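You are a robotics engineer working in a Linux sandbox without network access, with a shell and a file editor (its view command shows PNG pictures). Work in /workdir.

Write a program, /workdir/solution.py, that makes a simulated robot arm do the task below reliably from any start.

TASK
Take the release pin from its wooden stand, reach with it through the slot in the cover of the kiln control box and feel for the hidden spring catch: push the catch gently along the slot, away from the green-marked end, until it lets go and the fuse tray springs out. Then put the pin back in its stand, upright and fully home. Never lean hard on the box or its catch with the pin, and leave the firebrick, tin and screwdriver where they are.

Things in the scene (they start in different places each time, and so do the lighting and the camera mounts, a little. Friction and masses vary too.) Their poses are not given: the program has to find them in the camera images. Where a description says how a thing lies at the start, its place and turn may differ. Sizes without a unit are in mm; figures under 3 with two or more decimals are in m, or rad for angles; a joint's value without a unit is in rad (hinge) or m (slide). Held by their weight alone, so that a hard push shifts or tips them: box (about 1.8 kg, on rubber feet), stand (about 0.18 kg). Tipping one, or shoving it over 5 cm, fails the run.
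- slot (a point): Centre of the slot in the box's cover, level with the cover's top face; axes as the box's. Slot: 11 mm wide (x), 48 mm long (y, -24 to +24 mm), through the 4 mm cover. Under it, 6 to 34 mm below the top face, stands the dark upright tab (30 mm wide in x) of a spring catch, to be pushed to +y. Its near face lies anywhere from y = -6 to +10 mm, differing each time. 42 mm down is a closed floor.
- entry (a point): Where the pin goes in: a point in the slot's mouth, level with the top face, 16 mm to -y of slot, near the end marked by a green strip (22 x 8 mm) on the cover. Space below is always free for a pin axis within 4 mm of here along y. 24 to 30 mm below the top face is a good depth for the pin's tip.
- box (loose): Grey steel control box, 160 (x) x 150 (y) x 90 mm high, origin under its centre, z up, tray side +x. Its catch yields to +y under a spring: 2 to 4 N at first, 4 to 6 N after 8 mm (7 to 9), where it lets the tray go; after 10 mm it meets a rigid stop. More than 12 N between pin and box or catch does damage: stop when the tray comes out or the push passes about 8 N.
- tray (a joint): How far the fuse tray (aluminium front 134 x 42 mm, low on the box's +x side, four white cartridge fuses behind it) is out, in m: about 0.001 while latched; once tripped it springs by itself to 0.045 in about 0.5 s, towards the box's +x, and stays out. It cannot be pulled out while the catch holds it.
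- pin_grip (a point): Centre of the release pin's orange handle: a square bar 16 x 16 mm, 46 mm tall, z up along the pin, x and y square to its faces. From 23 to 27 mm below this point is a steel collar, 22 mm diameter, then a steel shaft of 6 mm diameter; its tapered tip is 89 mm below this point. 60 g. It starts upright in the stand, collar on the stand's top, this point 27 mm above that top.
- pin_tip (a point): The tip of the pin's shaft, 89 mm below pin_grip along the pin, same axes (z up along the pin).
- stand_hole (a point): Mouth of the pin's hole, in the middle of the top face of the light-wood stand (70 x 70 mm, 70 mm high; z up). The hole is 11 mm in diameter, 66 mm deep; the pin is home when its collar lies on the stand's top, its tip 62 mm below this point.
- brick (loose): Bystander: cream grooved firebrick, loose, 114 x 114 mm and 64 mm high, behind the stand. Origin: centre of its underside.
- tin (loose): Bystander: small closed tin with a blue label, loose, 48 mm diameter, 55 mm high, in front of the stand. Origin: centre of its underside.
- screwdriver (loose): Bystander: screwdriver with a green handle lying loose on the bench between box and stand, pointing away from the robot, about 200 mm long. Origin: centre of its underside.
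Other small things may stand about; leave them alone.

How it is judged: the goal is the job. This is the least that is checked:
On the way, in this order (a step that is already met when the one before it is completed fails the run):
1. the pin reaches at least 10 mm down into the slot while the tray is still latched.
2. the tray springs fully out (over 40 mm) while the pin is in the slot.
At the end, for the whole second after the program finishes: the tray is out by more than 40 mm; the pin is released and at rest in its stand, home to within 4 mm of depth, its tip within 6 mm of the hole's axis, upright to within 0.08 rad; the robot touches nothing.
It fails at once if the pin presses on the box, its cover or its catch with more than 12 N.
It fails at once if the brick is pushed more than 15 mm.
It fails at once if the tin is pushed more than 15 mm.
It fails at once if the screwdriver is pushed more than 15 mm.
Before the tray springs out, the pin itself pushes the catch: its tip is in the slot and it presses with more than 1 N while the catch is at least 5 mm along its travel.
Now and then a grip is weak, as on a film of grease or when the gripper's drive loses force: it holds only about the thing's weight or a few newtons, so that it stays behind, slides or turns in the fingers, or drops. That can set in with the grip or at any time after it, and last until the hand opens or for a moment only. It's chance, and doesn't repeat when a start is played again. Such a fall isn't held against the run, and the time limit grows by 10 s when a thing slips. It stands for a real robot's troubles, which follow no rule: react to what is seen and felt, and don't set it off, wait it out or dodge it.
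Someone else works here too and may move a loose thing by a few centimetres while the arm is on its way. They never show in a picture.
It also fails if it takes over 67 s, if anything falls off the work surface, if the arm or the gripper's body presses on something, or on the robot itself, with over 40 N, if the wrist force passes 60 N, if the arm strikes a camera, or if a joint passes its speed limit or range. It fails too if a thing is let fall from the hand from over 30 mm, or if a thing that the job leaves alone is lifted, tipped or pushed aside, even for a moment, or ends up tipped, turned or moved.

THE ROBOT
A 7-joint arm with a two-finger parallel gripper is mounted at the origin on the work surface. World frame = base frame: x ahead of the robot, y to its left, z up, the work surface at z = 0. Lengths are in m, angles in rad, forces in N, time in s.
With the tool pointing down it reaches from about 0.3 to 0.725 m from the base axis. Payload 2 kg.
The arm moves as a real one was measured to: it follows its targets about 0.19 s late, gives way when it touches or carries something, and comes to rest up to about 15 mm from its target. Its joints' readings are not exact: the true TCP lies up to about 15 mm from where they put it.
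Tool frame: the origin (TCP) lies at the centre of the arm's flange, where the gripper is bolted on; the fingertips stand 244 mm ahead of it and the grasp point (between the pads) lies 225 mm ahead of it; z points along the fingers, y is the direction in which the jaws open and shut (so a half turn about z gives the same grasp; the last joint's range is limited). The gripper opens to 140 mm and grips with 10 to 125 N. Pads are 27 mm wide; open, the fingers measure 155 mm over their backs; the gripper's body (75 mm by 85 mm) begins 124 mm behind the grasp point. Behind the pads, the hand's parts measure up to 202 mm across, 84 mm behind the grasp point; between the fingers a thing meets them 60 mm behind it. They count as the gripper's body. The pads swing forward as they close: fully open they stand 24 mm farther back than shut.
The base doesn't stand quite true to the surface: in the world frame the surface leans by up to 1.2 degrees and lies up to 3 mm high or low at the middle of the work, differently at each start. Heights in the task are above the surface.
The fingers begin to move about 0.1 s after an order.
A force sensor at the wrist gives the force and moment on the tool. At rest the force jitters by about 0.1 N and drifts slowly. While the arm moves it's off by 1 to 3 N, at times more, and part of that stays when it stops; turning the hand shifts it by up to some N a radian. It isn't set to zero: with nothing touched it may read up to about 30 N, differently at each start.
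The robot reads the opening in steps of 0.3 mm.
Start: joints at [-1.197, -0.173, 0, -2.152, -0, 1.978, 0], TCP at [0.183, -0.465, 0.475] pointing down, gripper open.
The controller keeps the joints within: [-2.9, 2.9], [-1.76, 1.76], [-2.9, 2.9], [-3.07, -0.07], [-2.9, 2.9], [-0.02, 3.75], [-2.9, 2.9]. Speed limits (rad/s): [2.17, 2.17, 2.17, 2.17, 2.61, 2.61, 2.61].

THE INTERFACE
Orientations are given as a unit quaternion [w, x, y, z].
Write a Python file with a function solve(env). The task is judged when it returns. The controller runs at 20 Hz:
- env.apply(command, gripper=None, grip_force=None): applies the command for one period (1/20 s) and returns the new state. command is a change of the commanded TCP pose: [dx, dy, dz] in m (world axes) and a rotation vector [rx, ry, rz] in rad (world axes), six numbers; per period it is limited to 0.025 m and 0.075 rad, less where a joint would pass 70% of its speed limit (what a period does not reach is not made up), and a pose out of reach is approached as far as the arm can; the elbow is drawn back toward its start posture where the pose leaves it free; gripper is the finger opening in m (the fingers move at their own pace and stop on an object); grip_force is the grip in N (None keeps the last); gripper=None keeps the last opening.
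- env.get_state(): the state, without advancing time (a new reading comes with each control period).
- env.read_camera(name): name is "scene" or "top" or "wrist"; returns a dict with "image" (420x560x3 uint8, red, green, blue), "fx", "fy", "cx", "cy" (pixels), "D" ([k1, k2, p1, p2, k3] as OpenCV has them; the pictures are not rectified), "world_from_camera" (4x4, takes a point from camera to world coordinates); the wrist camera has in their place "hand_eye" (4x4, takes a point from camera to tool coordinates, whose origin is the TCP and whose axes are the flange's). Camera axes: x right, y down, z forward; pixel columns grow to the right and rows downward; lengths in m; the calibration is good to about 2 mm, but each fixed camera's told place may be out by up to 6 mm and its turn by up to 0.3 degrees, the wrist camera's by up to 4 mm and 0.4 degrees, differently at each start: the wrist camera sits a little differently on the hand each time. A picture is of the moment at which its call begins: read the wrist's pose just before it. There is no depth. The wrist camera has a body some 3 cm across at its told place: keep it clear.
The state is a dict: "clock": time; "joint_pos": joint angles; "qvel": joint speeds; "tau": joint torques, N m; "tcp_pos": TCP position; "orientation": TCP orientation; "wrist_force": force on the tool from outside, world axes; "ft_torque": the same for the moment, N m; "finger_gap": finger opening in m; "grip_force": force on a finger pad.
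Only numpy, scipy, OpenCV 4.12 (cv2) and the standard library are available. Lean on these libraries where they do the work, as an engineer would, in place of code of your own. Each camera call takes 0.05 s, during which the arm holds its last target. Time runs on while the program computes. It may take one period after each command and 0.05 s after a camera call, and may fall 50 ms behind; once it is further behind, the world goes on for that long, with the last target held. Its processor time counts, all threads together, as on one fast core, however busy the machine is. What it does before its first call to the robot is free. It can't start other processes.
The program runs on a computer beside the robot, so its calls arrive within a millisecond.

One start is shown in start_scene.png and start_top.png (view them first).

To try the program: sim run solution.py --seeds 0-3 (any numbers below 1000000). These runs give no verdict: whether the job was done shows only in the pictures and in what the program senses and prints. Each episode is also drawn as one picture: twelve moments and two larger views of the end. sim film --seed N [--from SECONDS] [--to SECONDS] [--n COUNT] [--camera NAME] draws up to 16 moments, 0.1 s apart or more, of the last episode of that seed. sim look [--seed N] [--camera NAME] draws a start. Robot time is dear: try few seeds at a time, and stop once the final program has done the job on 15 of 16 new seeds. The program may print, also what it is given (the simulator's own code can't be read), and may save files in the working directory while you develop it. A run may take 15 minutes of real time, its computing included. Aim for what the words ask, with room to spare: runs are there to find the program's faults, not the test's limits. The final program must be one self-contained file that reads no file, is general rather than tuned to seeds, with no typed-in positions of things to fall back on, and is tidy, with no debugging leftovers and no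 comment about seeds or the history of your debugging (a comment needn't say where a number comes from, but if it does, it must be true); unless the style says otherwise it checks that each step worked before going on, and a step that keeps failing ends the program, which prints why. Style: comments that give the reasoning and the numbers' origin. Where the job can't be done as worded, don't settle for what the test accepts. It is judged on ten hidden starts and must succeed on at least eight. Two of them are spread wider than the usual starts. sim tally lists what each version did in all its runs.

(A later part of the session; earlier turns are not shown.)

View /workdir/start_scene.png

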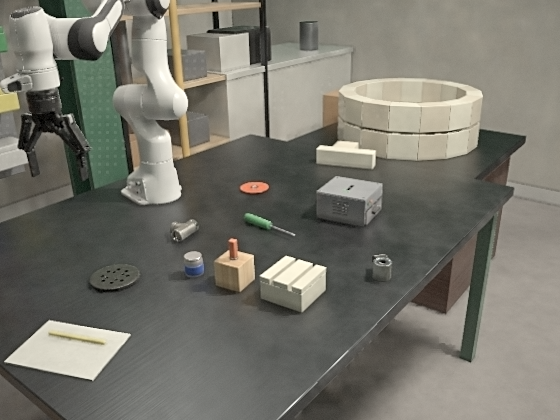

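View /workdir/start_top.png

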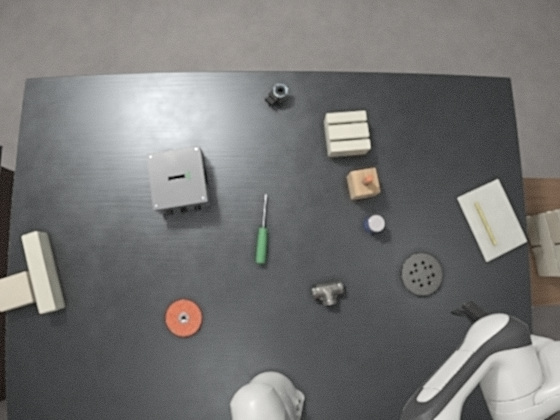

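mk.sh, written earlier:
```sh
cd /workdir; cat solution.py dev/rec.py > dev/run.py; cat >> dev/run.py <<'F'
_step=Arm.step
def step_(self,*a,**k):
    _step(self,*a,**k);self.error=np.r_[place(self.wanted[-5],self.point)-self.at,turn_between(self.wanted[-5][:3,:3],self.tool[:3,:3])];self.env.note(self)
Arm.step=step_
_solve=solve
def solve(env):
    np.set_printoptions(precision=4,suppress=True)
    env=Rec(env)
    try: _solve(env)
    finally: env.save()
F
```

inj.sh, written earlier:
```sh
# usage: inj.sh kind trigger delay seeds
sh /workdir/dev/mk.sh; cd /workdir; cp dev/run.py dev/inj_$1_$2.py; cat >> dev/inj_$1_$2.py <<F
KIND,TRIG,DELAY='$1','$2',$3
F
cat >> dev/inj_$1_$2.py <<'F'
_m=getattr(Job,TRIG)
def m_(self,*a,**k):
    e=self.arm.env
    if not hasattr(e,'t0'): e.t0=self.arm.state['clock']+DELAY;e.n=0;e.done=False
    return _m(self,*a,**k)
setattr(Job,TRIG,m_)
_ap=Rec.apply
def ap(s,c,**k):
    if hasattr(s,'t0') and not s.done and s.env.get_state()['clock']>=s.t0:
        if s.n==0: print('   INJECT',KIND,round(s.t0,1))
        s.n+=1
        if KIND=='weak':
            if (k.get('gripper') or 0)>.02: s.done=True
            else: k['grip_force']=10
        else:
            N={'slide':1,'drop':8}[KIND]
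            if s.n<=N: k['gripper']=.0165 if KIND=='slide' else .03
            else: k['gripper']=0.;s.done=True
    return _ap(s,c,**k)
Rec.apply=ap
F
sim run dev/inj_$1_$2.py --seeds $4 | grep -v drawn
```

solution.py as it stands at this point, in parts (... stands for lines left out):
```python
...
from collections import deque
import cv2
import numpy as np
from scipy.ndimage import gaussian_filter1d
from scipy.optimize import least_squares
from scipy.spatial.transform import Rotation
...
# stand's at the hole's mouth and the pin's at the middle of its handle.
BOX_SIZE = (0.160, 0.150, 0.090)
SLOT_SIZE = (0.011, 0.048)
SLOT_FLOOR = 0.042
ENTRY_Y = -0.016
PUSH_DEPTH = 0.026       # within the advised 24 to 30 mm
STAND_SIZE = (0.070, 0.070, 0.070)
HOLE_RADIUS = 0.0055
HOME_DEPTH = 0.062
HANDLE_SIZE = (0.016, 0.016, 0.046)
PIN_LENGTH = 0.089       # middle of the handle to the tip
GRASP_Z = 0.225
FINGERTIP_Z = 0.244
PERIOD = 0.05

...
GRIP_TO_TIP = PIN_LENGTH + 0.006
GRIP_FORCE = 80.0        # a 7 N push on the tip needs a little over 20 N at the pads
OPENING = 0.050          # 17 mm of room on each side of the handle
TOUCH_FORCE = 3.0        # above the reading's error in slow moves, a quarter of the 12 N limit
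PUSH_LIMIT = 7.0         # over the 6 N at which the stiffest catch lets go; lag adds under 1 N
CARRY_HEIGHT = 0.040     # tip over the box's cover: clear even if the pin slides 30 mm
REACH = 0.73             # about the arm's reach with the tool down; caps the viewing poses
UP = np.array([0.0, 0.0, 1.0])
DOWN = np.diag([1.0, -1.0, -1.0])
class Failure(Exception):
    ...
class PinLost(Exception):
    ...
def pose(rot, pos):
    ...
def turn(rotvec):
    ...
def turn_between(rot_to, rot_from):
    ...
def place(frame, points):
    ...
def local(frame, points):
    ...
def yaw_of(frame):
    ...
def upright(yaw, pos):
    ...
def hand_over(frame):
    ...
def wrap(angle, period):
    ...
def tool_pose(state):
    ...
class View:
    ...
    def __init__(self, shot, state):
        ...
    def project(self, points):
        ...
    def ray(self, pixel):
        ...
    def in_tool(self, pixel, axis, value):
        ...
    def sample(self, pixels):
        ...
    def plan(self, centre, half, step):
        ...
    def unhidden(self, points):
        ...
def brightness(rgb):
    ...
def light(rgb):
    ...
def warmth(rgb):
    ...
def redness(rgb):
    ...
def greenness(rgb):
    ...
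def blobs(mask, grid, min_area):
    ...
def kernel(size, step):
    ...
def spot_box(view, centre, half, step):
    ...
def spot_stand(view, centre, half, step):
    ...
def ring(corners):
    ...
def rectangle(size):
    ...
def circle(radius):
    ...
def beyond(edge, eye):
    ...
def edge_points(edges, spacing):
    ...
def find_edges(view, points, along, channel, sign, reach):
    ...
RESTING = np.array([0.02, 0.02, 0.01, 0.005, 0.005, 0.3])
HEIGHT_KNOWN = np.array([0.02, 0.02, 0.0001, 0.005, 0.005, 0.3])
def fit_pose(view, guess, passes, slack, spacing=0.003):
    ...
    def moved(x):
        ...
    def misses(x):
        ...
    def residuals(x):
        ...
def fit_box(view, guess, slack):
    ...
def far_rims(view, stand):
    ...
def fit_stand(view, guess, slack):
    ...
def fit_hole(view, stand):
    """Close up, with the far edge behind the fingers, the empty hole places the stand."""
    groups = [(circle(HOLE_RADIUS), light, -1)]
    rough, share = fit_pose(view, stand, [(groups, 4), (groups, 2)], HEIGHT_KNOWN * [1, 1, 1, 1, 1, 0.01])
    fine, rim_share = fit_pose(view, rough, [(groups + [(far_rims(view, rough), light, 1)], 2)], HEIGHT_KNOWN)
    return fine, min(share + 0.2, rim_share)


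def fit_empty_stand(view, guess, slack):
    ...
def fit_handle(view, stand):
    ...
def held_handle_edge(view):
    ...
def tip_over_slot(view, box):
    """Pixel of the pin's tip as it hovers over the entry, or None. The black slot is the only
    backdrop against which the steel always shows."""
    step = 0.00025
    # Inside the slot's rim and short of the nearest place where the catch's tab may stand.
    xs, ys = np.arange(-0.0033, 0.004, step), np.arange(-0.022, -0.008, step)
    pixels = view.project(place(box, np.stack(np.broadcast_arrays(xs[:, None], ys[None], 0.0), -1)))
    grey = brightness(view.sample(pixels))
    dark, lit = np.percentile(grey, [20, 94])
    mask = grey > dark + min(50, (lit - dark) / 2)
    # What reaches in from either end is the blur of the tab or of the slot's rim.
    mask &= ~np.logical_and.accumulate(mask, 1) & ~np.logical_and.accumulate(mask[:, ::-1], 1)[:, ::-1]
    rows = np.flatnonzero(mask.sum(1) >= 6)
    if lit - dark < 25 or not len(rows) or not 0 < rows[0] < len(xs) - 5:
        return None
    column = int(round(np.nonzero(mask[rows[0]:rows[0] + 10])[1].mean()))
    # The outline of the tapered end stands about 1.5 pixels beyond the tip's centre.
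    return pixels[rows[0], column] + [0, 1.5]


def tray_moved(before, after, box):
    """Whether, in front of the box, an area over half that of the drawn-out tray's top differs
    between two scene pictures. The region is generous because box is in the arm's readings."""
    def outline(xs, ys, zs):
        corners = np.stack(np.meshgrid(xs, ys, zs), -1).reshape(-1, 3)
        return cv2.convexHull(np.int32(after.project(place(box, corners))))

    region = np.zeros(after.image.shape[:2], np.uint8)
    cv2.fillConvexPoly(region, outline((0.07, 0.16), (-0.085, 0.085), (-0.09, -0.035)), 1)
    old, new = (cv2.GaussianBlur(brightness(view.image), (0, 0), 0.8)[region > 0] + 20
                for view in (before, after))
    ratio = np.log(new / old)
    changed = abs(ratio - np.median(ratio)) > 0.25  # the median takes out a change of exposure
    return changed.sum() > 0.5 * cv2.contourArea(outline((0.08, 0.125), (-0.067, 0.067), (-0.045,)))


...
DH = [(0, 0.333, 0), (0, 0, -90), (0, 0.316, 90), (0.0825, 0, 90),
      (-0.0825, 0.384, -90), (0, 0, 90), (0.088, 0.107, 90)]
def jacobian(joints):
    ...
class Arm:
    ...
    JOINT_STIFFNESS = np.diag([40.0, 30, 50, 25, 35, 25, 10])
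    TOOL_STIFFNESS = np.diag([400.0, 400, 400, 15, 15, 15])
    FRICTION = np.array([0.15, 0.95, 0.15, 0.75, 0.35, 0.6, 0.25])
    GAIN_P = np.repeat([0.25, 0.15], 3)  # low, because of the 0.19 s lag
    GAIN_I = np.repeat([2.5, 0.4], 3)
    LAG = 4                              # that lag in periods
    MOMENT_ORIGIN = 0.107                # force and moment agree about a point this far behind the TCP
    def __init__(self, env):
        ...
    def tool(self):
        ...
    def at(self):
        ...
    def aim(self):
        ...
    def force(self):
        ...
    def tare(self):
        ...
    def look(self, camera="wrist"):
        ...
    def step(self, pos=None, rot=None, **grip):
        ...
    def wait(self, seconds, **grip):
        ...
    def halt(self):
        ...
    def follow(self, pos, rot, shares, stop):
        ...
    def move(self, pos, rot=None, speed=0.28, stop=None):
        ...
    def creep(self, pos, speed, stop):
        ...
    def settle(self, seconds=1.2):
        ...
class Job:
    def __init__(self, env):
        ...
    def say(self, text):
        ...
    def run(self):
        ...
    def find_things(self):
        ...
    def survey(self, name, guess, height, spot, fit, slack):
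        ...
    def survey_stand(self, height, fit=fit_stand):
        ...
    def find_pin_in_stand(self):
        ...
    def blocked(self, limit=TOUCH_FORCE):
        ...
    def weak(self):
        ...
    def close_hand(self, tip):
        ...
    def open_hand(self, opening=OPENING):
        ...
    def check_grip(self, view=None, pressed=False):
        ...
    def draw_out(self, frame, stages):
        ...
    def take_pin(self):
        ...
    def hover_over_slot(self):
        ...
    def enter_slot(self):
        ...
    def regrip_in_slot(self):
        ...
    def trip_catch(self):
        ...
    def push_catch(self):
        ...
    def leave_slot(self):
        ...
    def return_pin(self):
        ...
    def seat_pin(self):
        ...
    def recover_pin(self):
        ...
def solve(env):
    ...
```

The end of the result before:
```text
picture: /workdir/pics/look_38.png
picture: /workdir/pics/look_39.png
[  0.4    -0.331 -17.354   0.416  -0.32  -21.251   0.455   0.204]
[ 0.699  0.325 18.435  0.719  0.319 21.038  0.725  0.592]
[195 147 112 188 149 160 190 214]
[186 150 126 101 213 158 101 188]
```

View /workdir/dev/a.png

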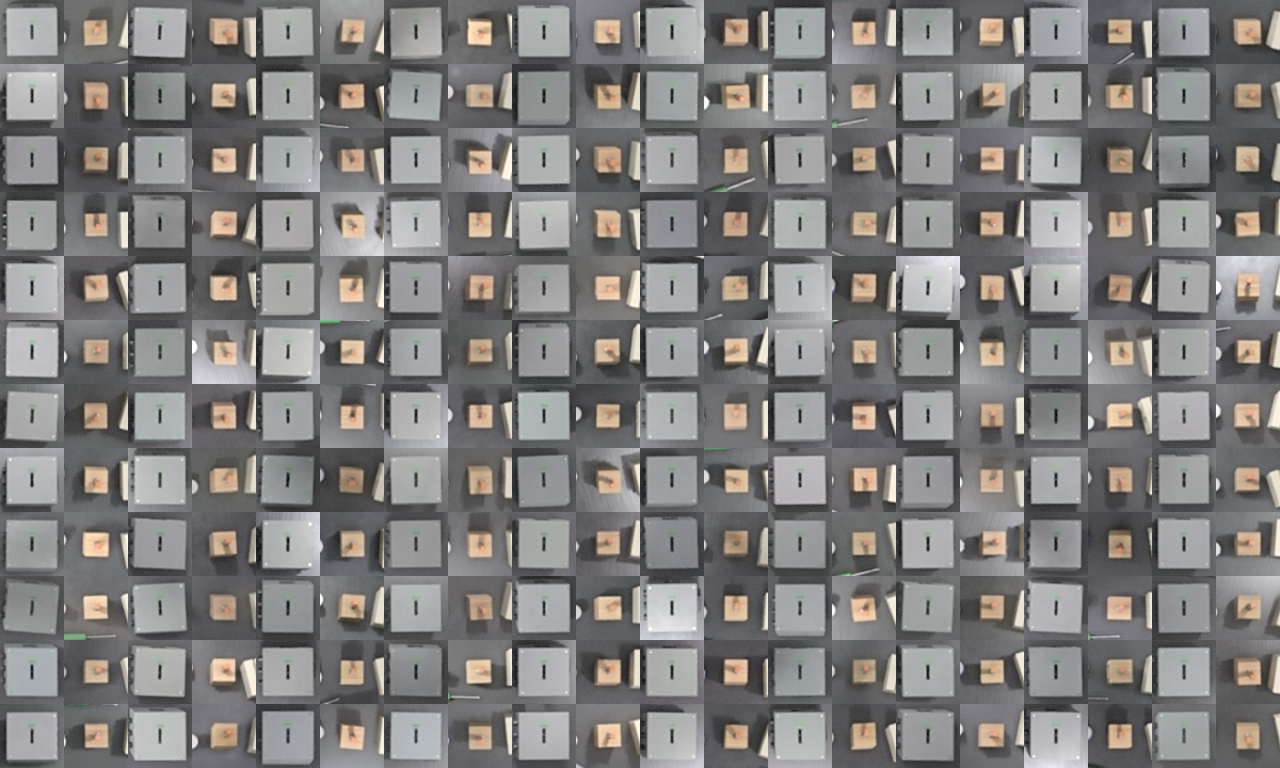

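```bash
cd /workdir; cat >> dev/mk.sh <<'E'
cat >> dev/run.py <<'F'
_t=tip_over_slot
def tip_over_slot(v,b):
    r=_t(v,b);print('     tip',r);return r
_h=fit_hole
def fit_hole(v,b):
    r=_h(v,b);print('     hole',((r[0]-b)[:2,3]*1e3).round(1),round(r[1],2));return r
F
E
sh dev/mk.sh; sim run dev/run.py --seeds 101,186,214,195,177,151 | grep -v drawn; sh dev/inj.sh drop hover_over_slot 1.45 10; sh dev/inj.sh drop draw_out 0.6 3
```

```text
seed 101: ran (31.8 s)
  peaks (forces smoothed over 0.04 s; joint_speed as a share of its limit): {'wrist_N': 4.04, 'joint_speed': 0.44}
  printed:
      7.2 s  pin taken
         tip [256.1586 217.161 ]
     13.5 s  pin in the slot
     17.9 s  pushed with up to 3.8 N
     19.5 s  the tray is out
         tip [256.246  217.2509]
         hole [ 0.9 -0.1] 0.91
         hole [-2.1  1.1] 0.74
     30.4 s  done: the tray is out and the pin is back in its stand
    log 22
seed 186: ran (30.51 s, 0.06 s of it while the program computed)
  peaks (forces smoothed over 0.04 s; joint_speed as a share of its limit): {'wrist_N': 4.0, 'joint_speed': 0.64}; upsets: ['box was moved 32 mm at 8.4 s']
  printed:
      6.7 s  pin taken
         tip [256.1786 216.2474]
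     12.8 s  pin in the slot
     16.6 s  pushed with up to 3.7 N
     17.9 s  the tray is out
         tip [256.2175 216.095 ]
         hole [ 0.2 -0. ] 0.74
         hole [-1.   1.3] 0.74
     29.1 s  done: the tray is out and the pin is back in its stand
    log 23
seed 214: ran (30.1 s)
  peaks (forces smoothed over 0.04 s; joint_speed as a share of its limit): {'wrist_N': 4.03, 'joint_speed': 0.44}; upsets: ['box was moved 24 mm at 4.0 s']
  printed:
      6.4 s  pin taken
         tip [257.5098 216.668 ]
     13.6 s  pin in the slot
     16.9 s  pushed with up to 3.7 N
     18.1 s  the tray is out
         tip [257.433  216.5291]
         hole [ 0.1 -0.1] 0.91
         hole [-0.5  1. ] 0.87
     28.8 s  done: the tray is out and the pin is back in its stand
    log 21
seed 195: ran (34.85 s)
  peaks (forces smoothed over 0.04 s; joint_speed as a share of its limit): {'wrist_N': 4.07, 'joint_speed': 0.47}; upsets: ['box was moved 17 mm at 9.5 s']
  printed:
      6.2 s  pin taken
     10.6 s  the box has moved: looking again
         tip None
     17.1 s  pin in the slot
     20.8 s  pushed with up to 3.6 N
     22.2 s  the tray is out
         tip None
         hole [ 0.1 -0. ] 0.74
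         hole [-1.3  1.4] 0.73
     33.5 s  done: the tray is out and the pin is back in its stand
    log 24
seed 177: ran (32.8 s)
  peaks (forces smoothed over 0.04 s; joint_speed as a share of its limit): {'wrist_N': 4.39, 'joint_speed': 0.51}
  printed:
      7.2 s  pin taken
         tip [256.0743 215.832 ]
     14.2 s  pin in the slot
     18.1 s  pushed with up to 3.8 N
     19.6 s  the tray is out
         tip [256.043  215.9367]
         hole [ 0.2 -0. ] 0.66
         hole [-0.6  1.2] 0.76
     31.4 s  done: the tray is out and the pin is back in its stand
    log 25
seed 151: ran (32.25 s)
  peaks (forces smoothed over 0.04 s; joint_speed as a share of its limit): {'wrist_N': 3.94, 'joint_speed': 0.44}
  printed:
      7.8 s  pin taken
         tip [253.4536 218.4585]
     14.7 s  pin in the slot
     18.0 s  pushed with up to 3.7 N
     19.2 s  the tray is out
         tip [253.6755 218.9127]
         hole [ 0.2 -0. ] 0.7
         hole [-1.1  1. ] 0.74
     30.9 s  done: the tray is out and the pin is back in its stand
    log 26
6 run
seed 10: ran (37.6 s)
  peaks (forces smoothed over 0.04 s; joint_speed as a share of its limit): {'wrist_N': 4.12, 'joint_speed': 0.47}
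  printed:
      6.5 s  pin taken
       INJECT drop 10.5
     10.8 s  the pin has slid +32 mm in the fingers
     10.8 s  the grip has fallen to 0.0 N
         tip None
     14.1 s  pin lost: it has left the fingers
     23.1 s  pushed with up to 3.8 N
     24.6 s  the tray is out
         tip [252.6821 212.2095]
         hole [ 0.1 -0. ] 0.7
         hole [-0.2  1.2] 0.83
     36.2 s  done: the tray is out and the pin is back in its stand
    log 27
1 run
seed 3: ran (37.8 s)
  peaks (forces smoothed over 0.04 s; joint_speed as a share of its limit): {'wrist_N': 12.68, 'joint_speed': 0.46}; upsets: ['box was moved 25 mm at 1.5 s']
  printed:
       INJECT drop 6.5
      6.7 s  the grip has fallen to 0.0 N
      6.7 s  the grip is not sound: setting the pin down to grip it again
      7.2 s  the pin has slid +22 mm in the fingers
     13.2 s  pin taken
         tip [255.775  217.8555]
     19.7 s  pin in the slot
     23.7 s  pushed with up to 3.8 N
     25.1 s  the tray is out
         tip [255.7411 217.8983]
         hole [-0.1 -0. ] 0.78
         hole [-1.   1.9] 0.81
     36.5 s  done: the tray is out and the pin is back in its stand
    log 28
1 run
```

```bash
cd /workdir; cat > dev/t8.py <<'E'
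import sys;sys.path.insert(0,'/workdir')
import solution
from solution import *
import pickle
np.set_printoptions(precision=1,suppress=True,linewidth=220)
o=[];t=[]
fp=solution.fit_pose;Q=[]
def f(*a,**k):
    r=fp(*a,**k);Q.append(round(float(r[1]),2));return r
solution.fit_pose=f
def crop(v,c,pts):
    c=c.astype(int)-20;im=cv2.resize(v.image[c[1]:c[1]+40,c[0]:c[0]+40,::-1].astype(np.uint8),None,fx=6,fy=6,interpolation=cv2.INTER_CUBIC)
    for p in pts: cv2.circle(im,tuple(np.int32((p-c+.5)*6)),1,(0,255,0),-1)
    return im
for l in map(int,sys.argv[1:]):
    P=pickle.load(open(f'/workdir/dev/logs/{l}.pkl','rb'))['pics']
    top=View(*P[0][1:]);st=spot_stand(top,[.52,0,.07],(.3,.52),.002);bx=spot_box(top,[.52,0,.09],(.3,.52),.002)
    W=[View(c,s) for n,c,s in P if n=='wrist']
    st,q=fit_stand(W[0],spot_stand(W[0],st[:3,3],(.13,.13),.001),RESTING)
    Q.clear();s2,q=fit_empty_stand(W[-4],spot_stand(W[-4],st[:3,3],(.13,.13),.001),HEIGHT_KNOWN);s3,q=fit_hole(W[-3],s2);print(l,Q,(s3-s2)[:2,3]*1e3)
    for v,s in ((W[-4],s2),(W[-3],s3)): o.append(crop(v,v.project(s[:3,3]),v.project(place(s,[a for a,b in circle(HOLE_RADIUS)]))))
    v=W[-5];g=upright(yaw_of(v.tool),place(v.tool,[0,-.016,.326]));b,q=fit_box(v,g,RESTING);p=tip_over_slot(v,b);print('   ',q,p)
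    o.append(crop(v,np.array([255,216]),[] if p is None else [p]))
while len(o)%6:o.append(o[0]*0)
cv2.imwrite('/workdir/dev/a.png',np.vstack([np.hstack(o[i:i+6]) for i in range(0,len(o),6)]))
E
python3 dev/t8.py 18 21 22 23 24 25 26 27
```

View /workdir/dev/a.png

```text
18 [1.0, 0.62, 0.92, 0.5, 0.76] [-1.4  0.7]
    1.0 [256.7 214.8]
21 [1.0, 0.79, 0.91, 0.83, 0.87] [-0.5  1. ]
    0.9803921568627451 [257.4 216.5]
22 [1.0, 0.83, 0.91, 0.54, 0.84] [-2.1  1.1]
    1.0 [256.5 217.3]
23 [1.0, 0.54, 0.88, 0.54, 0.74] [-1.   1.3]
    1.0 [256.2 216.1]
24 [1.0, 0.54, 0.96, 0.62, 0.73] [-1.3  1.4]
    1.0 None
25 [1.0, 0.46, 0.93, 0.62, 0.76] [-0.6  1.2]
    0.9901960784313726 [256.  215.9]
26 [1.0, 0.5, 0.89, 0.54, 0.77] [-1.1  1. ]
    1.0 [253.5 218.9]
27 [1.0, 0.5, 0.91, 0.67, 0.83] [-0.2  1.2]
    1.0 [252.7 212.2]
```

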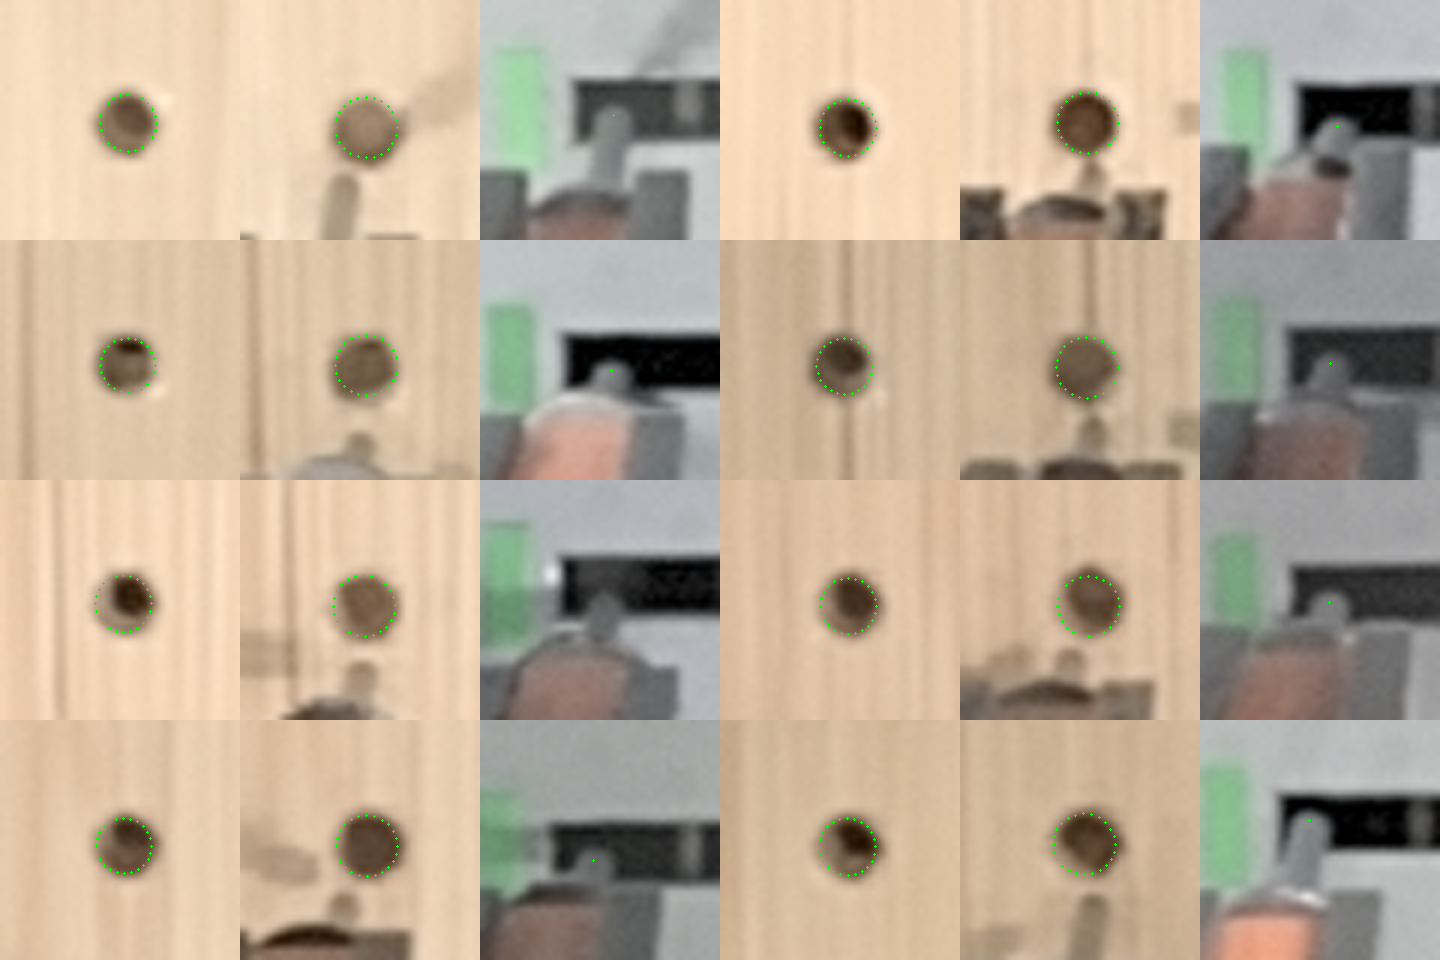

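```bash
cd /workdir; python3 - <<'E'
s=open('solution.py').read()
a=s.index("    mask = grey > dark + min(50");b=s.index("def tray_moved")
s=s[:a]+'''    if lit - dark < 25:
        return None
    # The higher threshold is for when light reaches the floor under the slot.
    for level in (min(50, 0.5 * (lit - dark)), 0.7 * (lit - dark)):
        mask = grey > dark + level
        # What reaches in from either end is the blur of the tab or of the slot's rim.
        mask &= ~np.logical_and.accumulate(mask, 1) & ~np.logical_and.accumulate(mask[:, ::-1], 1)[:, ::-1]
        rows = np.flatnonzero(mask.sum(1) >= 6)
        if len(rows) and 0 < rows[0] < len(xs) - 5:
            column = int(round(np.nonzero(mask[rows[0]:rows[0] + 10])[1].mean()))
            # The outline of the tapered end stands about 1.5 pixels beyond the tip's centre.
            return pixels[rows[0], column] + [0, 1.5]
    return None


'''+s[b:]
s=s.replace("HOLE_RADIUS = 0.0055\n","MOUTH_RADIUS = 0.0061    # of the hole as pictured, a little more than its 5.5 mm bore\n").replace("HOLE_RADIUS","MOUTH_RADIUS")
s=s.replace("min(share + 0.2, rim_share)","min(share + 0.1, rim_share)")
open('solution.py','w').write(s)
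E
sed -i s/HOLE_RADIUS/MOUTH_RADIUS/ dev/t8.py; python3 dev/t8.py 18 21 22 23 24 25 26 27 28; sed -i 's/MOUTH_RADIUS = 0.0061/MOUTH_RADIUS = 0.0064/' solution.py;  python3 dev/t8.py 18 21 22 23 24 25 26 27 28 | grep -v '^ '
```

```text
18 [1.0, 1.0, 1.0, 0.88, 0.95] [-0.7  1. ]
    1.0 [256.7 214.8]
21 [1.0, 1.0, 1.0, 1.0, 0.96] [-0.5  0.7]
    0.9803921568627451 [257.4 216.5]
22 [1.0, 1.0, 1.0, 0.96, 0.91] [-1.1  1. ]
    1.0 [256.5 217.3]
23 [1.0, 0.92, 0.97, 0.96, 0.96] [-0.6  1.1]
    1.0 [256.2 216.1]
24 [1.0, 1.0, 1.0, 0.96, 0.96] [-0.8  1.4]
    1.0 [255.4 215.8]
25 [1.0, 1.0, 1.0, 0.88, 0.94] [-1.1  1.1]
    0.9901960784313726 [256.  215.9]
26 [1.0, 1.0, 0.98, 1.0, 1.0] [-1.1  1.1]
    1.0 [253.5 218.9]
27 [1.0, 0.92, 0.98, 1.0, 0.91] [-0.3  1.3]
    1.0 [252.7 212.2]
28 [1.0, 1.0, 0.99, 1.0, 0.94] [-0.6  1.9]
    1.0 [255.7 217.9]
18 [1.0, 1.0, 1.0, 0.96, 0.98] [-0.6  1.1]
21 [1.0, 0.92, 0.96, 1.0, 0.94] [-0.5  0.7]
22 [1.0, 1.0, 0.97, 0.96, 0.98] [-1.1  0.9]
23 [1.0, 1.0, 0.99, 0.96, 0.96] [-0.6  1.1]
24 [1.0, 1.0, 1.0, 0.92, 0.95] [-0.8  1.5]
25 [1.0, 1.0, 1.0, 0.92, 0.96] [-1.2  1. ]
26 [1.0, 1.0, 1.0, 1.0, 1.0] [-1.1  1.1]
27 [1.0, 1.0, 1.0, 0.96, 0.93] [-0.4  1.2]
28 [1.0, 1.0, 1.0, 0.96, 0.94] [-0.7  1.8]
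```

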